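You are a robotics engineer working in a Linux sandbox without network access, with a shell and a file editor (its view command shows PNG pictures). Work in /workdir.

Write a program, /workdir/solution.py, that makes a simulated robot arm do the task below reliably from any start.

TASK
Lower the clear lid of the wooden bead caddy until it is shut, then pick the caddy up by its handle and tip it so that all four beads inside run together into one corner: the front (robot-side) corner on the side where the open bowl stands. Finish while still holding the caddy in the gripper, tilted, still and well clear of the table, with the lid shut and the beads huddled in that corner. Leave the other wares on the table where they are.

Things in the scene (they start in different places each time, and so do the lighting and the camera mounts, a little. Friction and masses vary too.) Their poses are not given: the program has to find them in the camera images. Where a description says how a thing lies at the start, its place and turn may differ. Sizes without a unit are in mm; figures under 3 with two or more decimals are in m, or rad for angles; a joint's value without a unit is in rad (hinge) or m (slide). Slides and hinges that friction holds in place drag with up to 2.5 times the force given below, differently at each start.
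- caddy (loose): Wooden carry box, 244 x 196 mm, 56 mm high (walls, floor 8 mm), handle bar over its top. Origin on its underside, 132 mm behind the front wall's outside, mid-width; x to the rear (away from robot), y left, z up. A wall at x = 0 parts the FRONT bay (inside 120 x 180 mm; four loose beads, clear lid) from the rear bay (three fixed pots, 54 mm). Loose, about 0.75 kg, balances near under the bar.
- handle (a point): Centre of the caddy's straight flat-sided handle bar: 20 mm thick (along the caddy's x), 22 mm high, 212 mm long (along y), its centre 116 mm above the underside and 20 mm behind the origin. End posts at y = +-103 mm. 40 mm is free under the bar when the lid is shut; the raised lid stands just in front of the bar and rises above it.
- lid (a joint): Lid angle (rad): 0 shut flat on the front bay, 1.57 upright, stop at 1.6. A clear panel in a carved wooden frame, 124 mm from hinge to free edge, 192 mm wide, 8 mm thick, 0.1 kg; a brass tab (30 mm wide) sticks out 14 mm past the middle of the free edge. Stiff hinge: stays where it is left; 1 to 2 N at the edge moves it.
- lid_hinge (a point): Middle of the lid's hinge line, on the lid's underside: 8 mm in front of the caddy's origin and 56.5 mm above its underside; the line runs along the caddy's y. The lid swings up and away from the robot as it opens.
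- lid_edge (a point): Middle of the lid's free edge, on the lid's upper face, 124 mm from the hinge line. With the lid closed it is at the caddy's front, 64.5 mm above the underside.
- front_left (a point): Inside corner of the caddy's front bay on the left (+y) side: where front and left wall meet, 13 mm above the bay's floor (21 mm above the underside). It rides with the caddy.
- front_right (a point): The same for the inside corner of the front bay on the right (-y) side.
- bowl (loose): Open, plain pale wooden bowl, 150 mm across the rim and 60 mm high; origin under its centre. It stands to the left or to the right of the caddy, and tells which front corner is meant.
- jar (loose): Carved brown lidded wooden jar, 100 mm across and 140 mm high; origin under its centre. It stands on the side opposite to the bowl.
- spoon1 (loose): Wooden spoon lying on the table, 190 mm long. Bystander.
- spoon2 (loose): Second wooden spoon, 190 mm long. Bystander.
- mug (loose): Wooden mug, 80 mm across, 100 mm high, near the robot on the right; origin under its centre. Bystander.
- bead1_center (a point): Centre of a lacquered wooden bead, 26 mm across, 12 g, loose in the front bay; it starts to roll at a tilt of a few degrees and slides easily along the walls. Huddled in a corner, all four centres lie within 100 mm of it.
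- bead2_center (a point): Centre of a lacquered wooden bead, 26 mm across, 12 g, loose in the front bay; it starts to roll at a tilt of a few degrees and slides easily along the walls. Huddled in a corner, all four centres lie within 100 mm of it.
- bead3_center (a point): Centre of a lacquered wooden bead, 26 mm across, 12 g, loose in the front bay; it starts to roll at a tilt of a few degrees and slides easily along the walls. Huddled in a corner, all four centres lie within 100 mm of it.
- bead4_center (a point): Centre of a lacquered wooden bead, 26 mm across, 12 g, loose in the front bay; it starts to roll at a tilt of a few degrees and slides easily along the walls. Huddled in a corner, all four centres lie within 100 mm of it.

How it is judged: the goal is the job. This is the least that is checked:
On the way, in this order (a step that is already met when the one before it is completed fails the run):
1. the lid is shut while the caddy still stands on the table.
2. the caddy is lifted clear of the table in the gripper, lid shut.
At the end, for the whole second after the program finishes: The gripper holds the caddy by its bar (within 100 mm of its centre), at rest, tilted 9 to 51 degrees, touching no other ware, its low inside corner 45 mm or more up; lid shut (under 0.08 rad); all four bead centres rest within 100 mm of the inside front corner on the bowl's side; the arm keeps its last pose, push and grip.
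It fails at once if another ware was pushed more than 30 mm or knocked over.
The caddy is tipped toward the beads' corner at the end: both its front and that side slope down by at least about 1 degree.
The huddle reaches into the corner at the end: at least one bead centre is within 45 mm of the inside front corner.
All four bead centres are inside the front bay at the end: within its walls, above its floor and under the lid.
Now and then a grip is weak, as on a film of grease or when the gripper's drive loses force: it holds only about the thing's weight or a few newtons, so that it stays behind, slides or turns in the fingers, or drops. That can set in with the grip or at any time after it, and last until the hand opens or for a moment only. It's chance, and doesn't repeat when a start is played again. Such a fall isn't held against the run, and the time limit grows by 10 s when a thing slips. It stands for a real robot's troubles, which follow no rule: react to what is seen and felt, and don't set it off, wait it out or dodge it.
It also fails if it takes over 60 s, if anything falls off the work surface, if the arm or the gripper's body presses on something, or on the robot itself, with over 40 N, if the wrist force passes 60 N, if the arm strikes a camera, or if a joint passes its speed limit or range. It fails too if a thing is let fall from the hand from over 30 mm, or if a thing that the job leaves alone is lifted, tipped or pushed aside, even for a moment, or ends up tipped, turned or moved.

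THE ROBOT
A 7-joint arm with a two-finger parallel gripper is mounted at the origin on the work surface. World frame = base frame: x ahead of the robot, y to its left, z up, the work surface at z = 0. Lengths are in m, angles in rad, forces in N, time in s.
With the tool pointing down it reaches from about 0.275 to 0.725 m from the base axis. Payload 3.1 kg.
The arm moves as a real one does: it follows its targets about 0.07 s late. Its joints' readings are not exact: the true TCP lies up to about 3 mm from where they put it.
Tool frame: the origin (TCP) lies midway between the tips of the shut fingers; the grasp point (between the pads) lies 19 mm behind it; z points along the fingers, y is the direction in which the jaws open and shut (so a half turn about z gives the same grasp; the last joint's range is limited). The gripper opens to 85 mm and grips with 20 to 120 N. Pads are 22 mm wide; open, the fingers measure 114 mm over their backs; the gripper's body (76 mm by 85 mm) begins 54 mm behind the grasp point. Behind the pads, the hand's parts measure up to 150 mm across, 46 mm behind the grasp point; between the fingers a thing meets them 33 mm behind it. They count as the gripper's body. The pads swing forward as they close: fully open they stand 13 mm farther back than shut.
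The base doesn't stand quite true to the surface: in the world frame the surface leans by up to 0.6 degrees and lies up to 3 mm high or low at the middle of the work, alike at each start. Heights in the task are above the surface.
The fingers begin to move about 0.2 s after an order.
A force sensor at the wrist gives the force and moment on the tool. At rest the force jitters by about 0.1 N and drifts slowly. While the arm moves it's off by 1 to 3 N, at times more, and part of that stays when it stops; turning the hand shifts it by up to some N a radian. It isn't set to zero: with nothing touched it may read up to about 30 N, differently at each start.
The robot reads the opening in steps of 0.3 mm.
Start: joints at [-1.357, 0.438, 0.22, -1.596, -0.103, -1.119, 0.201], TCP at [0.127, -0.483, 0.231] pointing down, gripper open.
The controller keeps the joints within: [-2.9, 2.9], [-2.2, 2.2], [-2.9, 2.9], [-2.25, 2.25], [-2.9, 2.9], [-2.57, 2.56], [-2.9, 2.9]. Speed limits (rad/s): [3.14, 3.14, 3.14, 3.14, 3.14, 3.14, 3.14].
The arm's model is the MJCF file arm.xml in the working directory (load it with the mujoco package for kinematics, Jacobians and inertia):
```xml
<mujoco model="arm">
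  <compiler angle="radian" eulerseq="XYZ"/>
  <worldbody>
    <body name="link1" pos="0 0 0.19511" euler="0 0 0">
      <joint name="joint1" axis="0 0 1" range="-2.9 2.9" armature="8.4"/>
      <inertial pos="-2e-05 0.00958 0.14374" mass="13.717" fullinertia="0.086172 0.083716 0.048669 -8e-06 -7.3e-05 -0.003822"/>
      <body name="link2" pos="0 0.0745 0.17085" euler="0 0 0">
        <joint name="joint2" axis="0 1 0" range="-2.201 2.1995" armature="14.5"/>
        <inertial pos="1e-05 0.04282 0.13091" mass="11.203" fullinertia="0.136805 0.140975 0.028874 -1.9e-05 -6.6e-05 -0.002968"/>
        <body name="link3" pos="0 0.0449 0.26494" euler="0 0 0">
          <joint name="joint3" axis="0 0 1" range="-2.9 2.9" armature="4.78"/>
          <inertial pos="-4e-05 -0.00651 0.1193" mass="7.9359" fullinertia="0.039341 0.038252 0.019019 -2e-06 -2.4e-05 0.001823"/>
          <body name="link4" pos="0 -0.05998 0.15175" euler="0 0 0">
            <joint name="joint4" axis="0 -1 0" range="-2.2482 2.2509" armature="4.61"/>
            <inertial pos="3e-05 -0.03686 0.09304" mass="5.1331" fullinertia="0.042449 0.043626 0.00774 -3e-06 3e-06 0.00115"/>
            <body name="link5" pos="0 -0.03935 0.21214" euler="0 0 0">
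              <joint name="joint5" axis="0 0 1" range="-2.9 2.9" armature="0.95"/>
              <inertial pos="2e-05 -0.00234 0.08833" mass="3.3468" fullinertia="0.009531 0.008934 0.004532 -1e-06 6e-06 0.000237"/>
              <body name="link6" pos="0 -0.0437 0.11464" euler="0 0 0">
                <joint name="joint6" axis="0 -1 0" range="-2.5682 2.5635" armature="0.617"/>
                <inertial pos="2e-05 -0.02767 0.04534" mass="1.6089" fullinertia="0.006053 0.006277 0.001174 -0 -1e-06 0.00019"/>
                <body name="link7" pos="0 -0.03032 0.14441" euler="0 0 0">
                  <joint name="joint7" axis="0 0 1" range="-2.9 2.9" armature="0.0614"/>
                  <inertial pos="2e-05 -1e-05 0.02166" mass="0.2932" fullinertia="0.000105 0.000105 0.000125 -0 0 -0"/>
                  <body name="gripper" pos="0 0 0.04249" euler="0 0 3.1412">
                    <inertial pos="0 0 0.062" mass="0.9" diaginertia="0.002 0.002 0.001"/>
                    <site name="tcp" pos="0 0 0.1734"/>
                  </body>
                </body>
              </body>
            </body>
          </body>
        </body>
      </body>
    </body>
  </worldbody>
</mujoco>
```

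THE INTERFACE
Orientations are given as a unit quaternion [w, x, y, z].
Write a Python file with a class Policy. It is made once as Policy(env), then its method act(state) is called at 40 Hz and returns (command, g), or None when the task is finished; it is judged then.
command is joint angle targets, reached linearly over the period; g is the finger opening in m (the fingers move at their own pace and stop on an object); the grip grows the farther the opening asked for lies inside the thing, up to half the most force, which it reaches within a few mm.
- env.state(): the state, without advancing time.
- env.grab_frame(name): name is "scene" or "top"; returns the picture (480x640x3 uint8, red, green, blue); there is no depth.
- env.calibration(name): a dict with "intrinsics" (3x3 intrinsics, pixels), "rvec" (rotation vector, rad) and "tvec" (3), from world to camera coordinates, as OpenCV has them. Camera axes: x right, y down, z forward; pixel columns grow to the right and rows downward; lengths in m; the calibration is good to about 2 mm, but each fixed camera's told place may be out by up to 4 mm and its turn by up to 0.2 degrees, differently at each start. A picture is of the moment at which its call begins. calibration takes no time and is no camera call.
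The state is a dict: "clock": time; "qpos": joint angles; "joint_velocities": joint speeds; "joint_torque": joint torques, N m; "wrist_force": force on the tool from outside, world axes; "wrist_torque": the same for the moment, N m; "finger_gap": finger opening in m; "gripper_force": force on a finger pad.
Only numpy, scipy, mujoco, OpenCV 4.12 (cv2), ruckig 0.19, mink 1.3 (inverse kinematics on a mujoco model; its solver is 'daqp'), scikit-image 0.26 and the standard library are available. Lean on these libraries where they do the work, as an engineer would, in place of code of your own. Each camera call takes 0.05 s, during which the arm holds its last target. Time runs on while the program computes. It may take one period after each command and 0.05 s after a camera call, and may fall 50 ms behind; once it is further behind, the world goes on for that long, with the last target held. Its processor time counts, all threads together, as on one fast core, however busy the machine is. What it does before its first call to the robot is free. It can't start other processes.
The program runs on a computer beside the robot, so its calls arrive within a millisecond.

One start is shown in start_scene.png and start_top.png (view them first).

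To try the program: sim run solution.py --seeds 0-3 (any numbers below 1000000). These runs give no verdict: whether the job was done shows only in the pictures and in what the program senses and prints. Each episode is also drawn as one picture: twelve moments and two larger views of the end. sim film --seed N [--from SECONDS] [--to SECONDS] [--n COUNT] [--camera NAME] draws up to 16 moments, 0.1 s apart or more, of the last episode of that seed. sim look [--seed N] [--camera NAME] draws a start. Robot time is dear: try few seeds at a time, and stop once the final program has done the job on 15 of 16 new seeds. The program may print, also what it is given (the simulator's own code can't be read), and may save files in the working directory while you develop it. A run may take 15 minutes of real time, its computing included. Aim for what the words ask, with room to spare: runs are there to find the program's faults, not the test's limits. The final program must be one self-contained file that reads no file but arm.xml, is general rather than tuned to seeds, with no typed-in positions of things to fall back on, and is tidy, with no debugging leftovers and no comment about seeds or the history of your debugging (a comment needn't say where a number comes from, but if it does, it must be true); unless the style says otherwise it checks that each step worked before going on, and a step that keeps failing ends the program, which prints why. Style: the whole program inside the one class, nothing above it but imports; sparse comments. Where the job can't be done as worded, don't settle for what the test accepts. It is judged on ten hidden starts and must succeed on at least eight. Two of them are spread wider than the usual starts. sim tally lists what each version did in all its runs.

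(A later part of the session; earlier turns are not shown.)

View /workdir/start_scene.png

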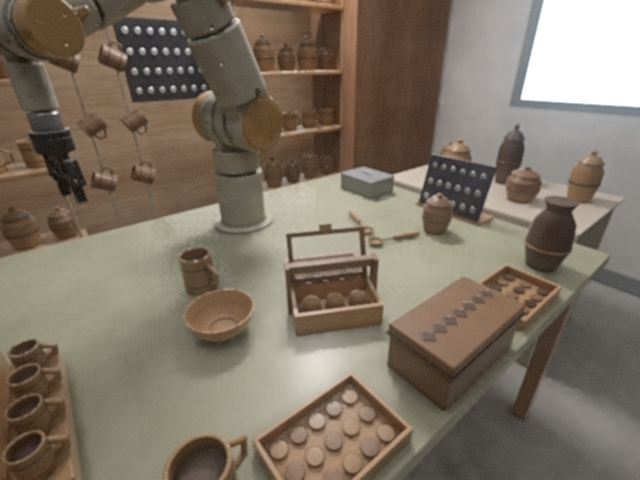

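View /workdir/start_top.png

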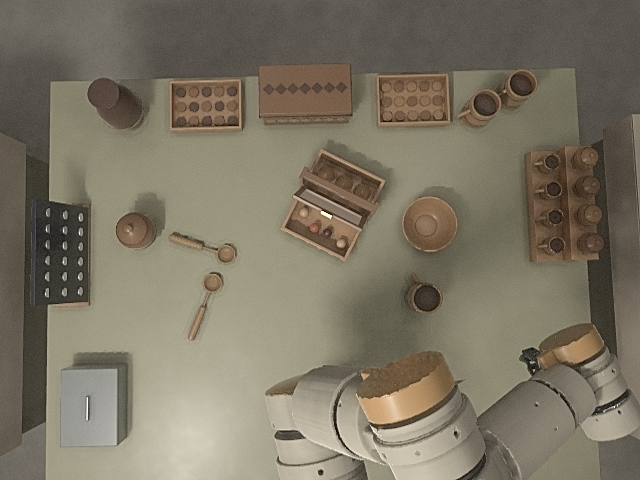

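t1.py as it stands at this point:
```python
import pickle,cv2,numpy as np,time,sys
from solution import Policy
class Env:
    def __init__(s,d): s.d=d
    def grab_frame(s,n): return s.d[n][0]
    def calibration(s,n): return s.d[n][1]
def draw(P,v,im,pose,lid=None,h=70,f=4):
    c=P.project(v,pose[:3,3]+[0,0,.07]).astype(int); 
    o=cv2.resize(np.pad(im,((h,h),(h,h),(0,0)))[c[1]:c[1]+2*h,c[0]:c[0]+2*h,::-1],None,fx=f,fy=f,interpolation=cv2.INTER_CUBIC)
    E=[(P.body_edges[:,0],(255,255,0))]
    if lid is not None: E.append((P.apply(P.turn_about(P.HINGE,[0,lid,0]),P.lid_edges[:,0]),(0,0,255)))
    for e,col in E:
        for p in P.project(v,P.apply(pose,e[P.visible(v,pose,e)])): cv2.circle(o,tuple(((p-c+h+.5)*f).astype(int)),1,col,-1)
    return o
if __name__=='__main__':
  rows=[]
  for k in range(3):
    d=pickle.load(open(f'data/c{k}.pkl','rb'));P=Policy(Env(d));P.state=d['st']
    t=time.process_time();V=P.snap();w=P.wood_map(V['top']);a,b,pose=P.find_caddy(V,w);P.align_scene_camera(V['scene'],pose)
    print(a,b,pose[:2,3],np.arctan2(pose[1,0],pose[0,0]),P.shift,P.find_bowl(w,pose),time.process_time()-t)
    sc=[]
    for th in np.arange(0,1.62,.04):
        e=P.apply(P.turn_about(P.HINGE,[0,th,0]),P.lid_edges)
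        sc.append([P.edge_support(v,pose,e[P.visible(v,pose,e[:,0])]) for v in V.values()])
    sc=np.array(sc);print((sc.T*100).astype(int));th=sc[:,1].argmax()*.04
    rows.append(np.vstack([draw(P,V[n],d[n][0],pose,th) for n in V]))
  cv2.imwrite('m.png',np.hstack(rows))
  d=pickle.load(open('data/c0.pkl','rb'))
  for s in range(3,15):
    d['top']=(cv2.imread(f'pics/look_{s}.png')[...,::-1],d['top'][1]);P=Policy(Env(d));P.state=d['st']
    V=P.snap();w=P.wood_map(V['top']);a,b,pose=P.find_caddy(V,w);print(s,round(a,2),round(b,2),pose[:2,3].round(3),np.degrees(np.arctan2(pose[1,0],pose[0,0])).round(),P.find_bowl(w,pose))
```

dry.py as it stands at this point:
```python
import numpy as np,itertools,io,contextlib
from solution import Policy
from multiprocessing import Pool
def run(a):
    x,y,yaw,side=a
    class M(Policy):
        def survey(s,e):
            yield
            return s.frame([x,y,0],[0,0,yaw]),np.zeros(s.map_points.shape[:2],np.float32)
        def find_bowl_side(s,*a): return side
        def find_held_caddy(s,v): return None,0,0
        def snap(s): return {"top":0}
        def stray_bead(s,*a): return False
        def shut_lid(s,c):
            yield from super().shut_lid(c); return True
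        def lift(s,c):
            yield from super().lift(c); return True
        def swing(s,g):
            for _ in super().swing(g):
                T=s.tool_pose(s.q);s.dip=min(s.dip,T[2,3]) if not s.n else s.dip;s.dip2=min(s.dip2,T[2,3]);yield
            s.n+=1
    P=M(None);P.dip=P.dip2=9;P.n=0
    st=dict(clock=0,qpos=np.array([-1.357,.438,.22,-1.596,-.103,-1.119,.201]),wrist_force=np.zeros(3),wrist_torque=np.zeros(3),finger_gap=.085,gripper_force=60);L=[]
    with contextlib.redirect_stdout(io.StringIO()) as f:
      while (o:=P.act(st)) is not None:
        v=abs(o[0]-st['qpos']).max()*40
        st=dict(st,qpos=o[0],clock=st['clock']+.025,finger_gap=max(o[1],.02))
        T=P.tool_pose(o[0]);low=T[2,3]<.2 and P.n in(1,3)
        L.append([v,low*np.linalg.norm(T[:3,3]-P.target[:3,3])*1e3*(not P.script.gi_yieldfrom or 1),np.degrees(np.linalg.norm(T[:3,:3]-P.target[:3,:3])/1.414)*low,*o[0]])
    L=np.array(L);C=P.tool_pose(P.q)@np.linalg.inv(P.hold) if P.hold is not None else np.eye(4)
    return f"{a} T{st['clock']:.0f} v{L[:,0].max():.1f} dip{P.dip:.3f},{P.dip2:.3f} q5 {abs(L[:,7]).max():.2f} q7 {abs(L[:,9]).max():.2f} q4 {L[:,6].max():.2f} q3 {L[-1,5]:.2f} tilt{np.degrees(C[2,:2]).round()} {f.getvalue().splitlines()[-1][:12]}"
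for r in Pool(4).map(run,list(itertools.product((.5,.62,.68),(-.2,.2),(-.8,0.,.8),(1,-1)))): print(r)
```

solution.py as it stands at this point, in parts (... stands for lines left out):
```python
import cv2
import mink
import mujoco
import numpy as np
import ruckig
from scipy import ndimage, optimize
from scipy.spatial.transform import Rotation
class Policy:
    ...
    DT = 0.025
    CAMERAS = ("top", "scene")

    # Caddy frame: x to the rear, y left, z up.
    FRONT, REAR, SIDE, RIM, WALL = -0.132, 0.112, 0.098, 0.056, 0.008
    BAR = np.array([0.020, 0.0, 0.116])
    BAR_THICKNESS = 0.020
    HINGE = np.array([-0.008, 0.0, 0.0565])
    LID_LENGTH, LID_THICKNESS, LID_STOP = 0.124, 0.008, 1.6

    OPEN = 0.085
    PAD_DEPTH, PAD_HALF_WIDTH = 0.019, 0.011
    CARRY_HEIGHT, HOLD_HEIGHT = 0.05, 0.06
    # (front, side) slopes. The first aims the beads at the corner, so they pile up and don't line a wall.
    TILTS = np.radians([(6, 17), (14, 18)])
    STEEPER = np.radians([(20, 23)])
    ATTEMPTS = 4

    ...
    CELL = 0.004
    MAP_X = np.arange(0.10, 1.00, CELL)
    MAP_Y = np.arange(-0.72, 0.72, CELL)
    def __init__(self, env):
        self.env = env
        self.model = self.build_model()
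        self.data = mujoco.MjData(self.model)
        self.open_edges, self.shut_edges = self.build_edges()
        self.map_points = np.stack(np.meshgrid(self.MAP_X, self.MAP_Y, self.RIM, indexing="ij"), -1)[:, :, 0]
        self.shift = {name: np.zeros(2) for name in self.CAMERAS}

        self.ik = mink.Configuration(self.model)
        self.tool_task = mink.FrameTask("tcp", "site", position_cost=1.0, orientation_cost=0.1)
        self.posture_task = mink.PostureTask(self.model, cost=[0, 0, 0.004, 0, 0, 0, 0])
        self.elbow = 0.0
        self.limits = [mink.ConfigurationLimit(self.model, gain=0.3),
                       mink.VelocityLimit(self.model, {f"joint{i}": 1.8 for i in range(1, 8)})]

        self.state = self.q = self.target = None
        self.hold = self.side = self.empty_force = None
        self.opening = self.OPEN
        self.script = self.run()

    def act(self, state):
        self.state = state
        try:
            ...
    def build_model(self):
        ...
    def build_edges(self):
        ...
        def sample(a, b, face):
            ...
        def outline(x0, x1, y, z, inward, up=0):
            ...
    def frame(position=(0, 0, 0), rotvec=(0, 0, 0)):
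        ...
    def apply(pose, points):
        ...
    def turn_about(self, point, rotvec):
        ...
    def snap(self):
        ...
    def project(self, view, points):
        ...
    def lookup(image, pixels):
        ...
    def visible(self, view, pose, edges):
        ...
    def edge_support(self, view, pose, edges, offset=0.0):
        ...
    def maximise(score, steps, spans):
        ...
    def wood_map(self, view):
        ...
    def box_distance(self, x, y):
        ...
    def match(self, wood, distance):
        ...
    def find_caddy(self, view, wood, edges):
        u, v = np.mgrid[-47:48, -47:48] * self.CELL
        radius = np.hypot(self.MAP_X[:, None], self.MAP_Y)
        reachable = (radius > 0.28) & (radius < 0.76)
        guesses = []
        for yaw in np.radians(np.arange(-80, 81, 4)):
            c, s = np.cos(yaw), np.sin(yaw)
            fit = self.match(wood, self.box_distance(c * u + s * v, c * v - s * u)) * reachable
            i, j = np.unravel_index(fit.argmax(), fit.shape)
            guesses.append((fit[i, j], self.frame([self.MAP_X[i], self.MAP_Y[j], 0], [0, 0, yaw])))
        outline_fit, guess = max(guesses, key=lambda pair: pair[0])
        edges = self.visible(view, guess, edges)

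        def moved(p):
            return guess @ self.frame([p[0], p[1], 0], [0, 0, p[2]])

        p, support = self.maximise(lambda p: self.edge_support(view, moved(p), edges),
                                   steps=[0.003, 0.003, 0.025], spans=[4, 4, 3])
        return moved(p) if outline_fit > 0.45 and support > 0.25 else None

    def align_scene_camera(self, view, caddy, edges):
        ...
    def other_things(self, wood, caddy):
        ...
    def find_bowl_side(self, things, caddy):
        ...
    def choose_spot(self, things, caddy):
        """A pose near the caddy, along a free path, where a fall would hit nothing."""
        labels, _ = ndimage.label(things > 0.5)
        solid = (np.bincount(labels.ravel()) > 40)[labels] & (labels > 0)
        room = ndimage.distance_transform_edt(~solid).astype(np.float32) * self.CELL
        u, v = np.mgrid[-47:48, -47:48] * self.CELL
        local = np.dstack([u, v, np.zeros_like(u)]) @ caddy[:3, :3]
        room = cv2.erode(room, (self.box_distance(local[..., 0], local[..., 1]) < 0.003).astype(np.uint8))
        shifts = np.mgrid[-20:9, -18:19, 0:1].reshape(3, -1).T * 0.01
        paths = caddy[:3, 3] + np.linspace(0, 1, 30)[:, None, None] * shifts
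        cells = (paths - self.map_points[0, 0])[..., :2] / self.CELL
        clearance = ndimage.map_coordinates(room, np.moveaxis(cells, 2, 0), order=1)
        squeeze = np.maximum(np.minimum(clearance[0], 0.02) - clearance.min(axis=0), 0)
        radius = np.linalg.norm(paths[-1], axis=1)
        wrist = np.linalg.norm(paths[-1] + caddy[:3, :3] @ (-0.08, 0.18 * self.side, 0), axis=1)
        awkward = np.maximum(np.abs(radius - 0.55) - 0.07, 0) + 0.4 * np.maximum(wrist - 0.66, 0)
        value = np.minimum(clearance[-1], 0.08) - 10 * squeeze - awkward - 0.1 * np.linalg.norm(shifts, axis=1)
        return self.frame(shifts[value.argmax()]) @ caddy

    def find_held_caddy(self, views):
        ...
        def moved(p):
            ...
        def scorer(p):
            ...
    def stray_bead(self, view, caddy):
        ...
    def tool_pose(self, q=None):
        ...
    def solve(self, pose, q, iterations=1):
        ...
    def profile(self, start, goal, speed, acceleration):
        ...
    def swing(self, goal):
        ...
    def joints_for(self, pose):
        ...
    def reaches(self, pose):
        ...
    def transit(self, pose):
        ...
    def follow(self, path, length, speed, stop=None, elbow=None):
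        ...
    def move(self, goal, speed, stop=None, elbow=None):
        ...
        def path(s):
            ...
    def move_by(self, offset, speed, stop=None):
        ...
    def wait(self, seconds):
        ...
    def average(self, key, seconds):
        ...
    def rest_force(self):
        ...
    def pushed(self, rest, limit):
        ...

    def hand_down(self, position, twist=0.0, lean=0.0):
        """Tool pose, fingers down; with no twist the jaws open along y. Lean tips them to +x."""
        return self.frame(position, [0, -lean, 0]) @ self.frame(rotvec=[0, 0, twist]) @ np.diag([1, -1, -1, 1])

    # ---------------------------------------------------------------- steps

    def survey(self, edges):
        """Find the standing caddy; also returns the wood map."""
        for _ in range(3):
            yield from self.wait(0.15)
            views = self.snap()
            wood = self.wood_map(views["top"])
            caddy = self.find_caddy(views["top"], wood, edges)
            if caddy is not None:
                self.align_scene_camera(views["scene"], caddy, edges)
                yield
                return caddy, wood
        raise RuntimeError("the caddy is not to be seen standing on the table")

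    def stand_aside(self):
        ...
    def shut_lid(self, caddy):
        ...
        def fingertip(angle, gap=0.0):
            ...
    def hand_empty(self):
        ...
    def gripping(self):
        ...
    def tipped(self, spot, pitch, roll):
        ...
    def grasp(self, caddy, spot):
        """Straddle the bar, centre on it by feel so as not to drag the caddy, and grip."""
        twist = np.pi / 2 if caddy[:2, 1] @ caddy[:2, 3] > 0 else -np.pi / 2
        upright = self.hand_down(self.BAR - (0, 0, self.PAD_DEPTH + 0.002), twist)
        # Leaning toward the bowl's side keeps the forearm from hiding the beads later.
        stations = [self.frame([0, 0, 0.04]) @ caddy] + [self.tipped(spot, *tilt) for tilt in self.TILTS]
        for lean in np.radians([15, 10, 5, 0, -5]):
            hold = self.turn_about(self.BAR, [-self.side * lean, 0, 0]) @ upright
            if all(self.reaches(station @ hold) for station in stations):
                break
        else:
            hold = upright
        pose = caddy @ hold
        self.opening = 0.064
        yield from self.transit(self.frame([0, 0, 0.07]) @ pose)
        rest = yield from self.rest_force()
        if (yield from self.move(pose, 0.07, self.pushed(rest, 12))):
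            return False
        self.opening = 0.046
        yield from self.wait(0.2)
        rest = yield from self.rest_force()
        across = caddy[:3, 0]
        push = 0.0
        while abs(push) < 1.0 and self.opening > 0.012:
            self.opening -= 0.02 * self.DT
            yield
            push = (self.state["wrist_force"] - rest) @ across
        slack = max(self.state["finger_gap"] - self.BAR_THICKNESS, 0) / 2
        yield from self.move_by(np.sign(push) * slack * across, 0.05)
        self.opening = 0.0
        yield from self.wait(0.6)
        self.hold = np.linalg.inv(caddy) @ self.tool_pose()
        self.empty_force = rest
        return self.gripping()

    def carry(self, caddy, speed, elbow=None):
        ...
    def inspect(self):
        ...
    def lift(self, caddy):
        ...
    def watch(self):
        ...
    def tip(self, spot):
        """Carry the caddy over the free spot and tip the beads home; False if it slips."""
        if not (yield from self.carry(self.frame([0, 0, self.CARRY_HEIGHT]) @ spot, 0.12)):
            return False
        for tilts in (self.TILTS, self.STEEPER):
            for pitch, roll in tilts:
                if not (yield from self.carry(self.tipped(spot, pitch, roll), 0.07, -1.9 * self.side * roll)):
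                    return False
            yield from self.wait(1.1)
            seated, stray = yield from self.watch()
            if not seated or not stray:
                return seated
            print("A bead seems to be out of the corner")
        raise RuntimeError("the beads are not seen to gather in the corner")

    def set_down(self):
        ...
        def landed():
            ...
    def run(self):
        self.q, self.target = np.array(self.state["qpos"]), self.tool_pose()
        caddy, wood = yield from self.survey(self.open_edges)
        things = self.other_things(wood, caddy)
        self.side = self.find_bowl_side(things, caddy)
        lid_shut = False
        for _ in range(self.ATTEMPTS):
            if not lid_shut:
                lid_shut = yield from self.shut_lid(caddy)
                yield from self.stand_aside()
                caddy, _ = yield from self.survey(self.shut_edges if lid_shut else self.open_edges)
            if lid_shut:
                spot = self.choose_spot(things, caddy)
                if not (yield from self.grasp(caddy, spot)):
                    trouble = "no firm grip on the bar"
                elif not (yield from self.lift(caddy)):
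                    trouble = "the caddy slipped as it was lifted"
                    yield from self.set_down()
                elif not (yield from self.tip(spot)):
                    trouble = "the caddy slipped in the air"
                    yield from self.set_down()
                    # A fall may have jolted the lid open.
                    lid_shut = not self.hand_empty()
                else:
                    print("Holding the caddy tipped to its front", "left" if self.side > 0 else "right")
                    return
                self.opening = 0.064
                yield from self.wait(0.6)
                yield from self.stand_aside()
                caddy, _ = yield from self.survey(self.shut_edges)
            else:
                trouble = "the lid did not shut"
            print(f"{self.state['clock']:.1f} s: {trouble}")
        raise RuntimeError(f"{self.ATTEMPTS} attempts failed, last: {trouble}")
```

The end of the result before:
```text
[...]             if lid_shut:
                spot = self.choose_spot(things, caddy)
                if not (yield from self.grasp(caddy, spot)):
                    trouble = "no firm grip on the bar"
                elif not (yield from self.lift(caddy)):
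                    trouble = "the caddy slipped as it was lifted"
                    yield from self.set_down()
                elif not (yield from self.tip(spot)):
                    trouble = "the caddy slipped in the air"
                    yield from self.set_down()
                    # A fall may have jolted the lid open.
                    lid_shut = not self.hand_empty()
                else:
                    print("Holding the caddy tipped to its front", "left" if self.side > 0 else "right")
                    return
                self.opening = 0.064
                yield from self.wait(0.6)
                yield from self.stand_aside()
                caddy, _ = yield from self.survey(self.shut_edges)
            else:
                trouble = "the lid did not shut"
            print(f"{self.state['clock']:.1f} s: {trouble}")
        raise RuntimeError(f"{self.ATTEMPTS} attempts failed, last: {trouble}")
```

```bash
cd /workdir; python - <<'E'
for f in('dbg.py','solution.py'):
  s=open(f).read()
  def rep(a,b):
    global s
    assert a in s,a; s=s.replace(a,b)
  rep('''        while abs(push) < 1.0 and self.opening > 0.012:
''','''        while (abs(push) < 0.7 or self.state["gripper_force"] < 0.1) and self.opening > 0.012:
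''')
  rep("    LID_LENGTH, LID_THICKNESS, LID_STOP = 0.124, 0.008, 1.6","    LID_THICKNESS, LID_STOP = 0.008, 1.6")
  rep("    OPEN = 0.085\n","    OPEN = 0.064\n")
  rep("self.opening = 0.064","self.opening = self.OPEN")
  rep('''        # Leaning toward the bowl's side keeps the forearm from hiding the beads later.
        stations = [self.frame([0, 0, 0.04]) @ caddy] + [self.tipped(spot, *tilt) for tilt in self.TILTS]
''','''        stations = [self.frame([0, 0, 0.04]) @ caddy] + [self.tipped(spot, *tilt) for tilt in self.TILTS]
        # Leaning toward the bowl's side, as far as reach allows, keeps the forearm from hiding the beads.
''')
  rep('''                if not (yield from self.carry(self.tipped(spot, pitch, roll), 0.07, -1.9 * self.side * roll)):''','''                elbow = -1.9 * self.side * roll
                if not (yield from self.carry(self.tipped(spot, pitch, roll), 0.07, elbow)):''')
  rep('''        self.state = self.q = self.target = None
        self.hold = self.side = self.empty_force = None
''','''        self.state = self.q = self.target = self.empty_force = None
        self.hold = None  # tool pose in the caddy's frame
        self.side = None  # +1 for the left corner, -1 for the right
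''')
  open(f,'w').write(s)
E
seq 200 239 | xargs -P4 -I{} sim look --seed {} --camera top >/dev/null
cat > t7.py <<'E'
import pickle,cv2,numpy as np,io,contextlib
from dbg import Policy
from t1 import Env
d=pickle.load(open('data/c0.pkl','rb'));T=[]
for s in range(200,240):
    im=cv2.imread(f'pics/look_{s}.png');d['top']=(im[...,::-1].copy(),d['top'][1]);P=Policy(Env(d));P.state=d['st']
    with contextlib.redirect_stdout(io.StringIO()) as f:
        v=P.snap()['top'];w=P.wood_map(v);c=P.find_caddy(v,w,P.open_edges);th=P.other_things(w,c);P.side=P.find_bowl_side(th,c);sp=P.choose_spot(th,c)
    l=[x.split() for x in f.getvalue().replace('[',' ').replace(']',' ').splitlines()]
    print(s,[round(float(x),2) for x in l[0][1:]+l[1][1:2]+l[2][1:3]+l[2][4:]],P.side)
    B=np.array([[-.132,-.098,.056],[-.132,.098,.056],[.112,.098,.056],[.112,-.098,.056]])
    for p,col in((c,(255,255,0)),(sp,(0,0,255))): cv2.polylines(im,[P.project(v,P.apply(p,B)).round().astype(np.int32)],True,col)
    cv2.putText(im,'L' if P.side>0 else 'R',(135,320),0,.8,(0,0,0),2);T.append(im[90:330,130:520])
cv2.imwrite('m.png',np.vstack([np.hstack(T[i:i+5]) for i in range(0,40,5)]))
E
python t7.py
```

View /workdir/m.png

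```text
[ WARN:0@1.031] global loadsave.cpp:275 findDecoder imread_('pics/look_200.png'): can't open/read file: check file path/integrity
Traceback (most recent call last):
  File "/workdir/t7.py", line 6, in <module>
    im=cv2.imread(f'pics/look_{s}.png');d['top']=(im[...,::-1].copy(),d['top'][1]);P=Policy(Env(d));P.state=d['st']
                                                  ~~^^^^^^^^^^
TypeError: 'NoneType' object is not subscriptable
```

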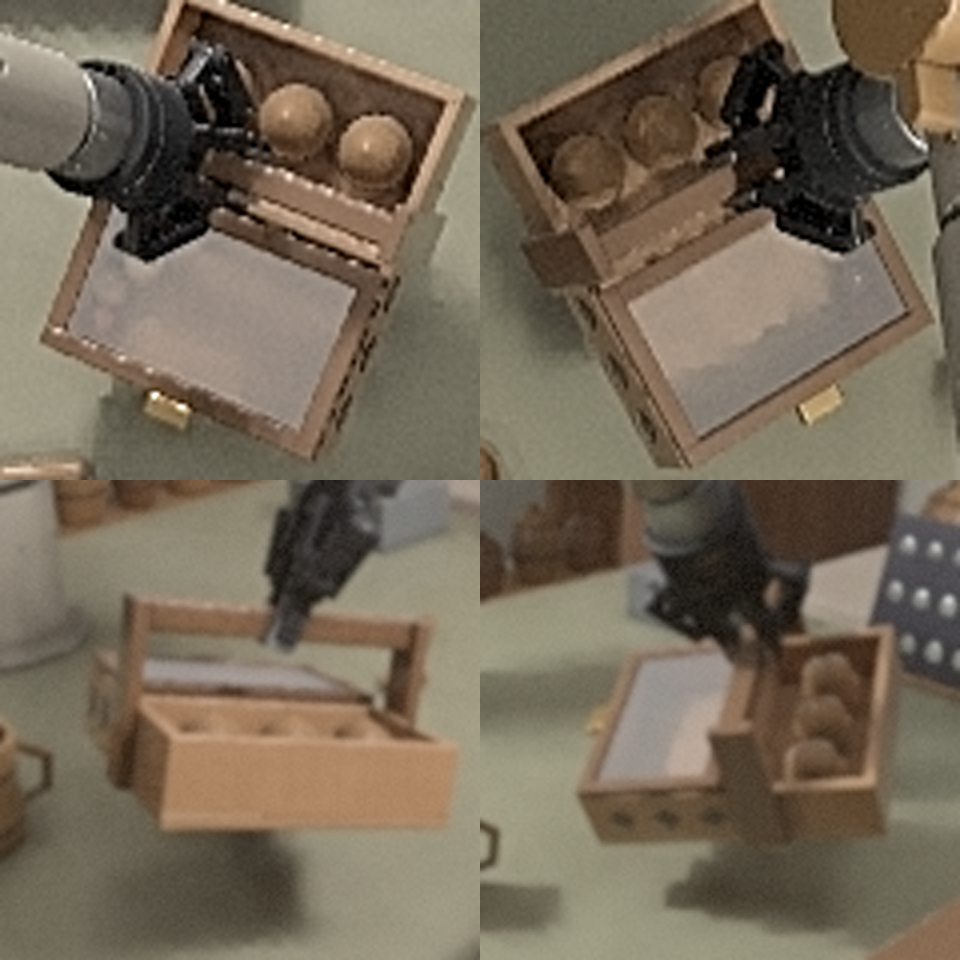

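```bash
cd /workdir; ls pics; sim look --seed 200 --camera top
```

```text
film_11_7.png
film_11_8.png
film_5_0.png
film_5_1.png
film_9_2.png
film_9_3.png
film_9_4.png
film_9_5.png
look_1.png
look_10.png
look_11.png
look_12.png
look_13.png
look_14.png
look_15.png
look_16.png
look_17.png
look_18.png
look_19.png
look_2.png
look_20.png
look_21.png
look_22.png
look_23.png
look_24.png
look_25.png
look_26.png
look_27.png
look_28.png
look_29.png
look_3.png
look_30.png
look_31.png
look_32.png
look_33.png
look_34.png
look_35.png
look_36.png
look_37.png
look_38.png
look_39.png
look_4.png
look_40.png
look_41.png
look_42.png
look_43.png
look_44.png
look_45.png
look_46.png
look_47.png
look_48.png
look_49.png
look_5.png
look_50.png
look_51.png
look_52.png
look_53.png
look_54.png
look_6.png
look_7.png
look_8.png
look_9.png
picture: /workdir/pics/look_55.png
```

```bash
cd /workdir; sed -i 's/range(200,240)/range(15,55)/' t7.py; python t7.py
```

View /workdir/m.png

```text
15 [0.78, 0.64, 0.55, 0.12, 0.05, 0.94, 0.01, -0.04, 0.05, 0.09] 1.0
16 [0.76, 0.52, 0.58, 0.05, 0.29, 0.82, -0.02, 0.0, 0.07, 0.09] -1.0
17 [0.77, 0.61, 0.59, 0.06, -0.06, 0.94, -0.01, 0.0, 0.07, 0.08] 1.0
18 [0.73, 0.45, 0.58, 0.08, -0.32, 0.9, 0.0, -0.11, 0.04, 0.08] -1.0
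19 [0.75, 0.63, 0.61, 0.09, -0.07, 0.95, -0.02, -0.14, 0.03, 0.06] 1.0
20 [0.67, 0.56, 0.61, -0.17, -0.28, 0.95, 0.0, 0.04, 0.01, 0.05] 1.0
21 [0.76, 0.45, 0.61, -0.1, -0.38, 0.95, -0.05, 0.0, 0.03, 0.08] 1.0
22 [0.67, 0.54, 0.64, -0.03, -0.04, 0.94, -0.03, 0.0, 0.06, 0.09] 1.0
23 [0.58, 0.5, 0.69, -0.05, -0.02, 0.9, -0.07, 0.09, 0.01, 0.06] 1.0
24 [0.71, 0.64, 0.63, 0.03, -0.33, 0.94, -0.05, -0.01, 0.03, 0.08] 1.0
25 [0.74, 0.64, 0.61, 0.11, 0.42, 0.92, -0.02, -0.02, 0.05, 0.07] -1.0
26 [0.72, 0.47, 0.65, 0.08, 0.06, 0.94, -0.02, -0.16, 0.04, 0.07] 1.0
27 [0.72, 0.45, 0.58, -0.09, -0.22, 0.88, 0.03, 0.02, 0.04, 0.07] -1.0
28 [0.8, 0.53, 0.57, 0.09, 0.26, 0.93, 0.01, -0.04, 0.04, 0.08] 1.0
29 [0.75, 0.55, 0.57, 0.03, 0.45, 0.92, 0.0, -0.01, 0.08, 0.08] -1.0
30 [0.79, 0.55, 0.6, -0.17, -0.22, 0.93, 0.0, 0.0, 0.03, 0.03] -1.0
31 [0.74, 0.5, 0.64, -0.06, -0.11, 0.9, -0.04, -0.09, 0.05, 0.06] -1.0
32 [0.71, 0.55, 0.57, 0.1, 0.35, 0.92, 0.02, -0.04, 0.04, 0.08] -1.0
33 [0.73, 0.59, 0.62, -0.03, -0.09, 0.91, 0.0, 0.04, 0.03, 0.07] -1.0
34 [0.72, 0.56, 0.57, -0.16, 0.36, 0.93, 0.01, 0.08, 0.03, 0.08] 1.0
35 [0.78, 0.57, 0.6, -0.17, -0.09, 0.91, 0.0, 0.03, 0.06, 0.09] -1.0
36 [0.73, 0.48, 0.63, -0.02, 0.0, 0.94, -0.05, 0.05, 0.04, 0.08] -1.0
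37 [0.74, 0.53, 0.59, -0.1, 0.14, 0.92, -0.02, 0.0, 0.06, 0.08] 1.0
38 [0.78, 0.56, 0.6, -0.14, -0.7, 0.94, -0.02, -0.03, 0.05, 0.07] 1.0
39 [0.71, 0.56, 0.63, -0.13, -0.05, 0.94, -0.02, 0.09, 0.01, 0.08] 1.0
40 [0.78, 0.63, 0.58, 0.07, -0.35, 0.94, -0.01, -0.14, 0.04, 0.08] 1.0
41 [0.75, 0.6, 0.64, -0.0, 0.17, 0.88, -0.05, 0.0, 0.03, 0.08] 1.0
42 [0.7, 0.48, 0.64, 0.06, -0.25, 0.94, -0.04, -0.02, 0.05, 0.08] 1.0
43 [0.63, 0.55, 0.67, -0.01, 0.14, 0.79, -0.05, -0.04, 0.04, 0.03] -1.0
44 [0.76, 0.56, 0.6, 0.16, 0.46, 0.92, -0.01, -0.01, 0.04, 0.04] -1.0
45 [0.81, 0.57, 0.65, -0.06, 0.15, 0.85, -0.03, 0.08, 0.03, 0.05] -1.0
46 [0.64, 0.52, 0.67, -0.09, -0.06, 0.93, -0.07, 0.0, 0.02, 0.09] 1.0
47 [0.78, 0.54, 0.59, 0.08, -0.1, 0.92, 0.01, -0.02, 0.06, 0.08] 1.0
48 [0.76, 0.63, 0.58, -0.03, 0.05, 0.86, 0.03, 0.02, 0.06, 0.07] -1.0
49 [0.69, 0.56, 0.62, -0.09, 0.02, 0.95, 0.0, 0.04, 0.04, 0.08] -1.0
50 [0.8, 0.48, 0.53, -0.15, -0.43, 0.93, 0.0, 0.0, 0.11, 0.11] 1.0
51 [0.59, 0.53, 0.66, -0.1, -0.0, 0.89, -0.05, 0.02, 0.04, 0.08] -1.0
52 [0.66, 0.59, 0.62, -0.09, 0.17, 0.93, -0.02, 0.06, 0.07, 0.08] 1.0
53 [0.65, 0.54, 0.66, -0.07, -0.25, 0.94, -0.06, 0.0, 0.02, 0.08] 1.0
54 [0.6, 0.63, 0.61, -0.13, -0.26, 0.81, 0.0, 0.06, 0.03, 0.08] -1.0
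```

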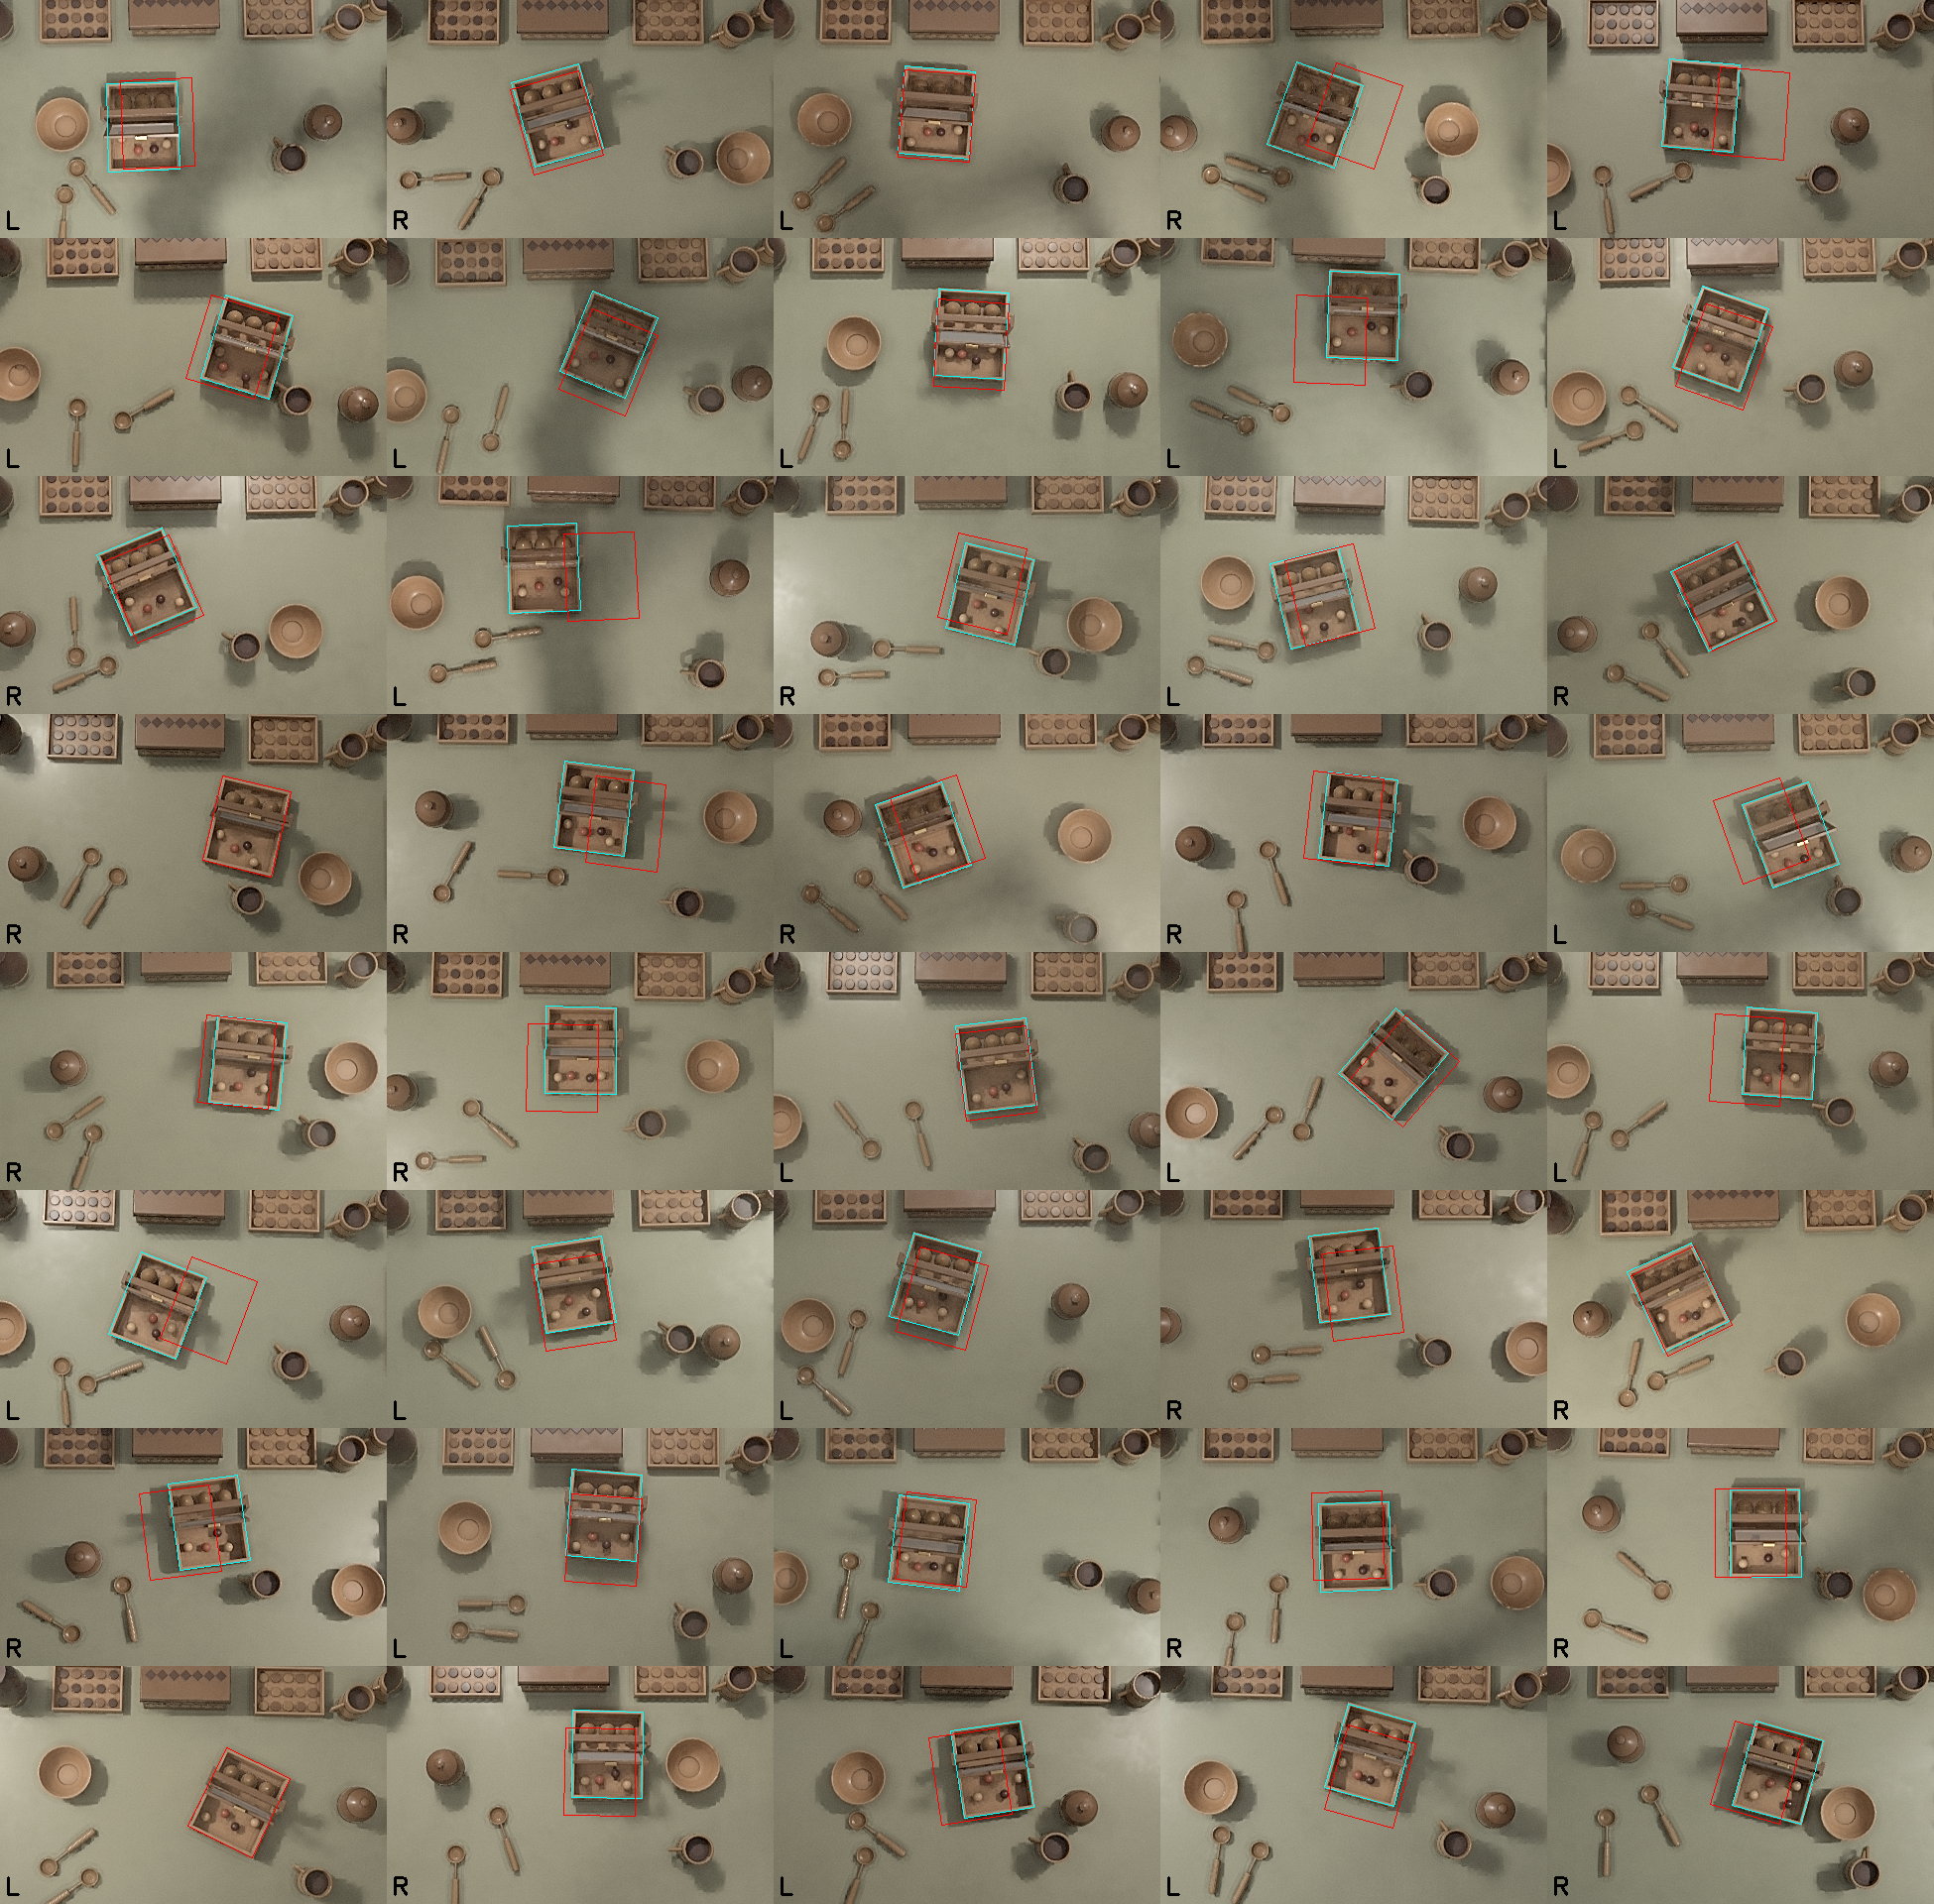

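```bash
cd /workdir; cat > t8.py <<'E'
import pickle,cv2,numpy as np,io,contextlib
from solution import Policy
from t1 import Env
d=pickle.load(open('data/c0.pkl','rb'));T=[]
for s in (30,43,44,45,31,20,23,51,54):
    im=cv2.imread(f'pics/look_{s}.png');d['top']=(im[...,::-1].copy(),d['top'][1]);P=Policy(Env(d));P.state=d['st']
    v=P.snap()['top'];w=P.wood_map(v);c=P.find_caddy(v,w,P.open_edges);th=P.other_things(w,c)
    T.append(cv2.resize((np.dstack([w,th,th>.5])[::-1,::-1]*255).astype(np.uint8),None,fx=1.6,fy=1.6))
cv2.imwrite('m.png',np.vstack([np.hstack(T[i:i+3]) for i in range(0,9,3)]))
E
python t8.py
```

View /workdir/m.png

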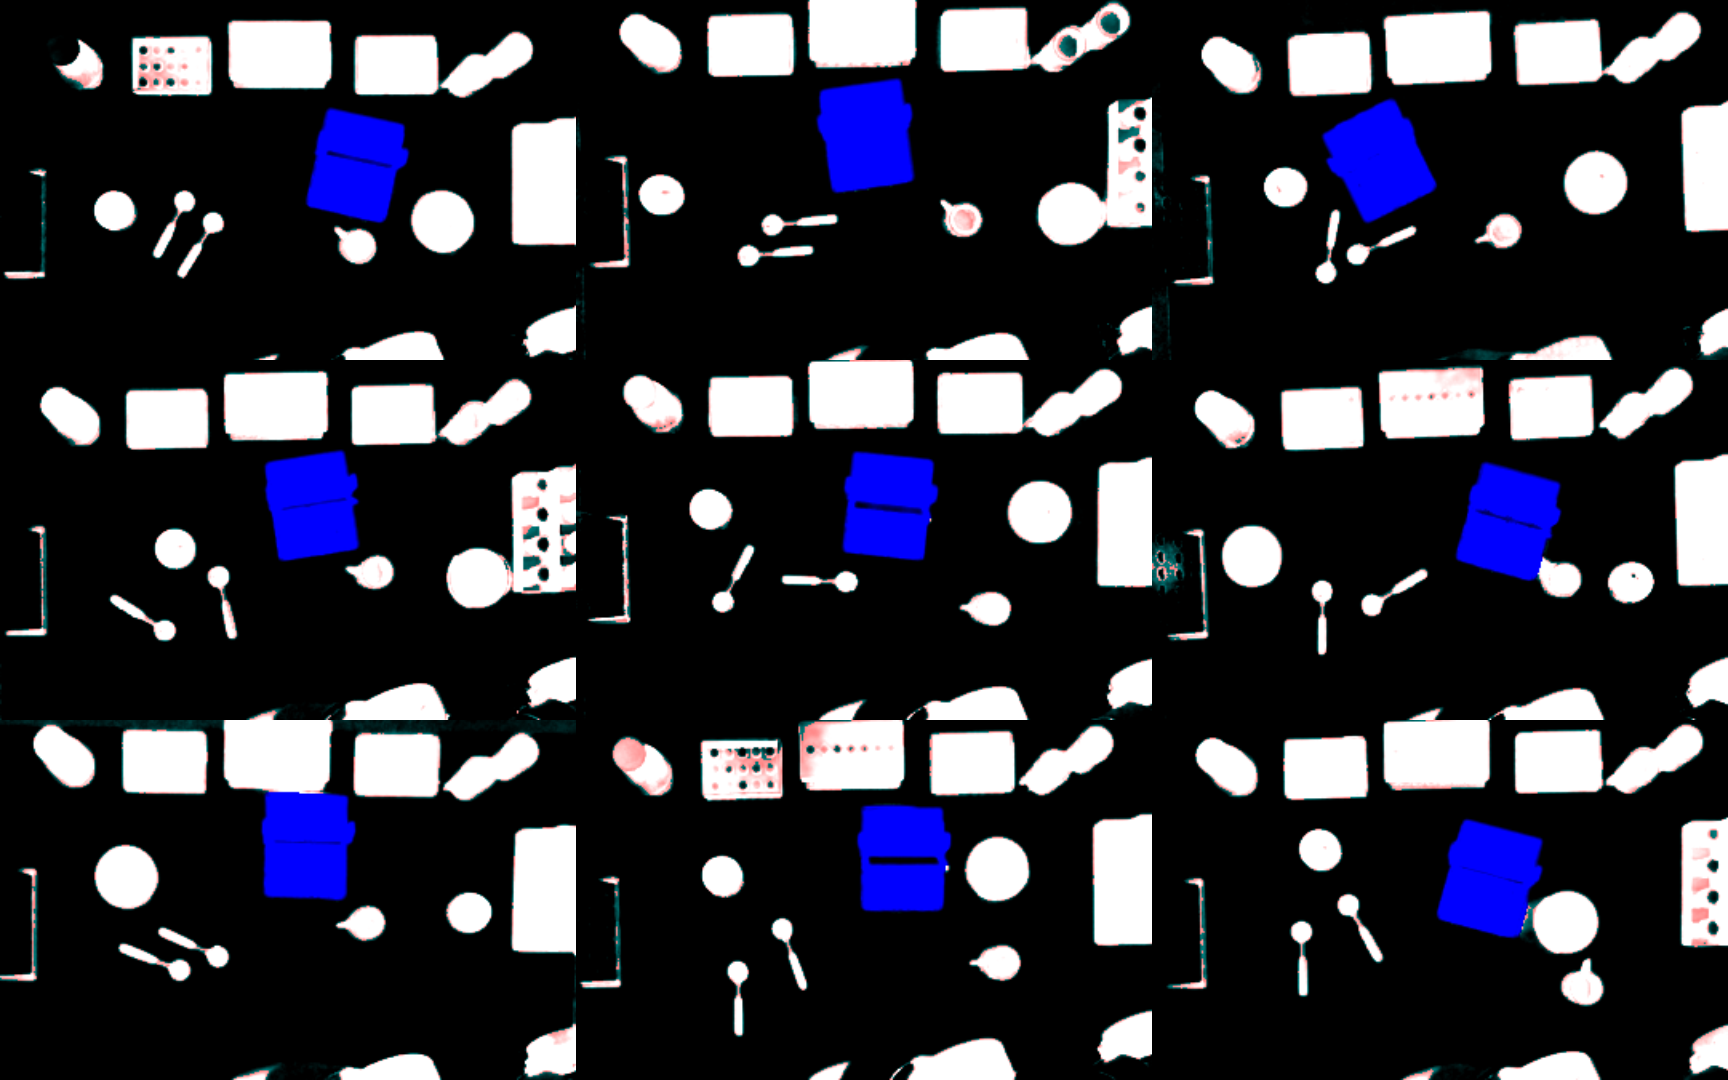

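```bash
cd /workdir; python - <<'E'
for f in('dbg.py','solution.py'):
  s=open(f).read()
  def rep(a,b):
    global s
    assert a in s,a; s=s.replace(a,b)
  rep('''        local = np.dstack([u, v, np.zeros_like(u)]) @ caddy[:3, :3]
        room = cv2.erode(room, (self.box_distance(local[..., 0], local[..., 1]) < 0.003).astype(np.uint8))
''','''        x, y, _ = np.moveaxis(np.dstack([u, v, np.zeros_like(u)]) @ caddy[:3, :3], 2, 0)
        posts = (np.abs(x - self.BAR[0]) < 0.018) & (np.abs(y) < 0.11)
        room = cv2.erode(room, ((self.box_distance(x, y) < 0.003) | posts).astype(np.uint8))
''')
  rep('''        value = np.minimum(clearance[-1], 0.08) - 10 * squeeze - awkward - 0.1 * np.linalg.norm(shifts, axis=1)
''','''        safety = np.interp(clearance[-1], [0, 0.055, 0.08], [0, 0.15, 0.175]) - 20 * squeeze
        value = safety - awkward - 0.1 * np.linalg.norm(shifts, axis=1)
''')
  rep('''    def survey(self, edges):
        """Find the standing caddy; also returns the wood map."""''','''    def survey(self, edges, things=0.0):
        """Find the standing caddy, ignoring the things already mapped; also returns the wood map."""''')
  rep('''wood = self.wood_map(views["top"])
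''','''wood = np.maximum(self.wood_map(views["top"]) - things, 0)
''')
  rep("else self.open_edges)","else self.open_edges, things)")
  rep("self.survey(self.shut_edges)","self.survey(self.shut_edges, things)")
  rep("outline_fit > 0.45","outline_fit > 0.4")
  open(f,'w').write(s)
E
python t7.py | awk '{print $1,$(NF-4),$(NF-3),$(NF-2),$(NF-1)}' | paste - - - -; sed -i 's/def survey(s,e)/def survey(s,*e)/' dry.py; python dry.py | grep -c Holding; sim run solution.py --seeds 1000-1003
```

```text
15 0.02, -0.04, 0.04, 0.08]	16 -0.02, 0.0, 0.07, 0.09]	17 -0.01, 0.0, 0.07, 0.08]	18 0.0, -0.11, 0.04, 0.08]
19 -0.02, -0.14, 0.03, 0.06]	20 0.01, 0.05, 0.01, 0.05]	21 -0.05, 0.0, 0.03, 0.08]	22 -0.03, 0.0, 0.06, 0.09]
23 -0.07, 0.09, 0.01, 0.06]	24 -0.05, -0.01, 0.03, 0.08]	25 -0.02, -0.02, 0.05, 0.07]	26 -0.02, -0.16, 0.04, 0.07]
27 0.03, 0.02, 0.04, 0.07]	28 0.01, -0.04, 0.04, 0.08]	29 0.0, -0.01, 0.08, 0.08]	30 0.01, 0.01, 0.03, 0.04]
31 -0.04, -0.09, 0.05, 0.06]	32 0.02, -0.04, 0.04, 0.08]	33 0.0, 0.04, 0.03, 0.07]	34 0.01, 0.08, 0.03, 0.08]
35 0.0, 0.03, 0.06, 0.09]	36 -0.05, 0.05, 0.04, 0.08]	37 -0.02, 0.0, 0.06, 0.08]	38 -0.02, -0.03, 0.05, 0.07]
39 -0.02, 0.09, 0.01, 0.08]	40 -0.01, -0.14, 0.04, 0.08]	41 -0.05, 0.0, 0.03, 0.08]	42 -0.04, -0.02, 0.05, 0.08]
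43 -0.02, -0.03, 0.04, 0.05]	44 -0.01, -0.01, 0.04, 0.04]	45 -0.03, 0.08, 0.03, 0.05]	46 -0.07, 0.0, 0.02, 0.09]
47 0.01, -0.02, 0.06, 0.08]	48 0.03, 0.02, 0.06, 0.07]	49 0.0, 0.04, 0.04, 0.08]	50 0.0, 0.0, 0.11, 0.11]
51 -0.05, 0.03, 0.04, 0.08]	52 -0.02, 0.06, 0.07, 0.08]	53 -0.06, 0.0, 0.02, 0.08]	54 0.0, 0.06, 0.03, 0.08]
36
seed 1000: ran (26.89 s, 1.17 s of it while the program computed)
  peaks (forces smoothed over 0.04 s; joint_speed as a share of its limit): {'wrist_N': 17.0, 'joint_speed': 0.42}
  printed:
    Holding the caddy tipped to its front right
seed 1001: ran (27.19 s, 1.29 s of it while the program computed)
  peaks (forces smoothed over 0.04 s; joint_speed as a share of its limit): {'wrist_N': 14.1, 'joint_speed': 0.42}
  printed:
    Holding the caddy tipped to its front left
seed 1002: ran (26.62 s, 1.12 s of it while the program computed)
  peaks (forces smoothed over 0.04 s; joint_speed as a share of its limit): {'wrist_N': 18.16, 'joint_speed': 0.42}
  printed:
    Holding the caddy tipped to its front right
seed 1003: ran (27.02 s, 1.29 s of it while the program computed)
  peaks (forces smoothed over 0.04 s; joint_speed as a share of its limit): {'wrist_N': 15.94, 'joint_speed': 0.42}
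  printed:
    Holding the caddy tipped to its front left
seed 1000 drawn, picture: /workdir/pics/film_15_1000.png
seed 1001 drawn, picture: /workdir/pics/film_15_1001.png
seed 1002 drawn, picture: /workdir/pics/film_15_1002.png
seed 1003 drawn, picture: /workdir/pics/film_15_1003.png
4 run
```

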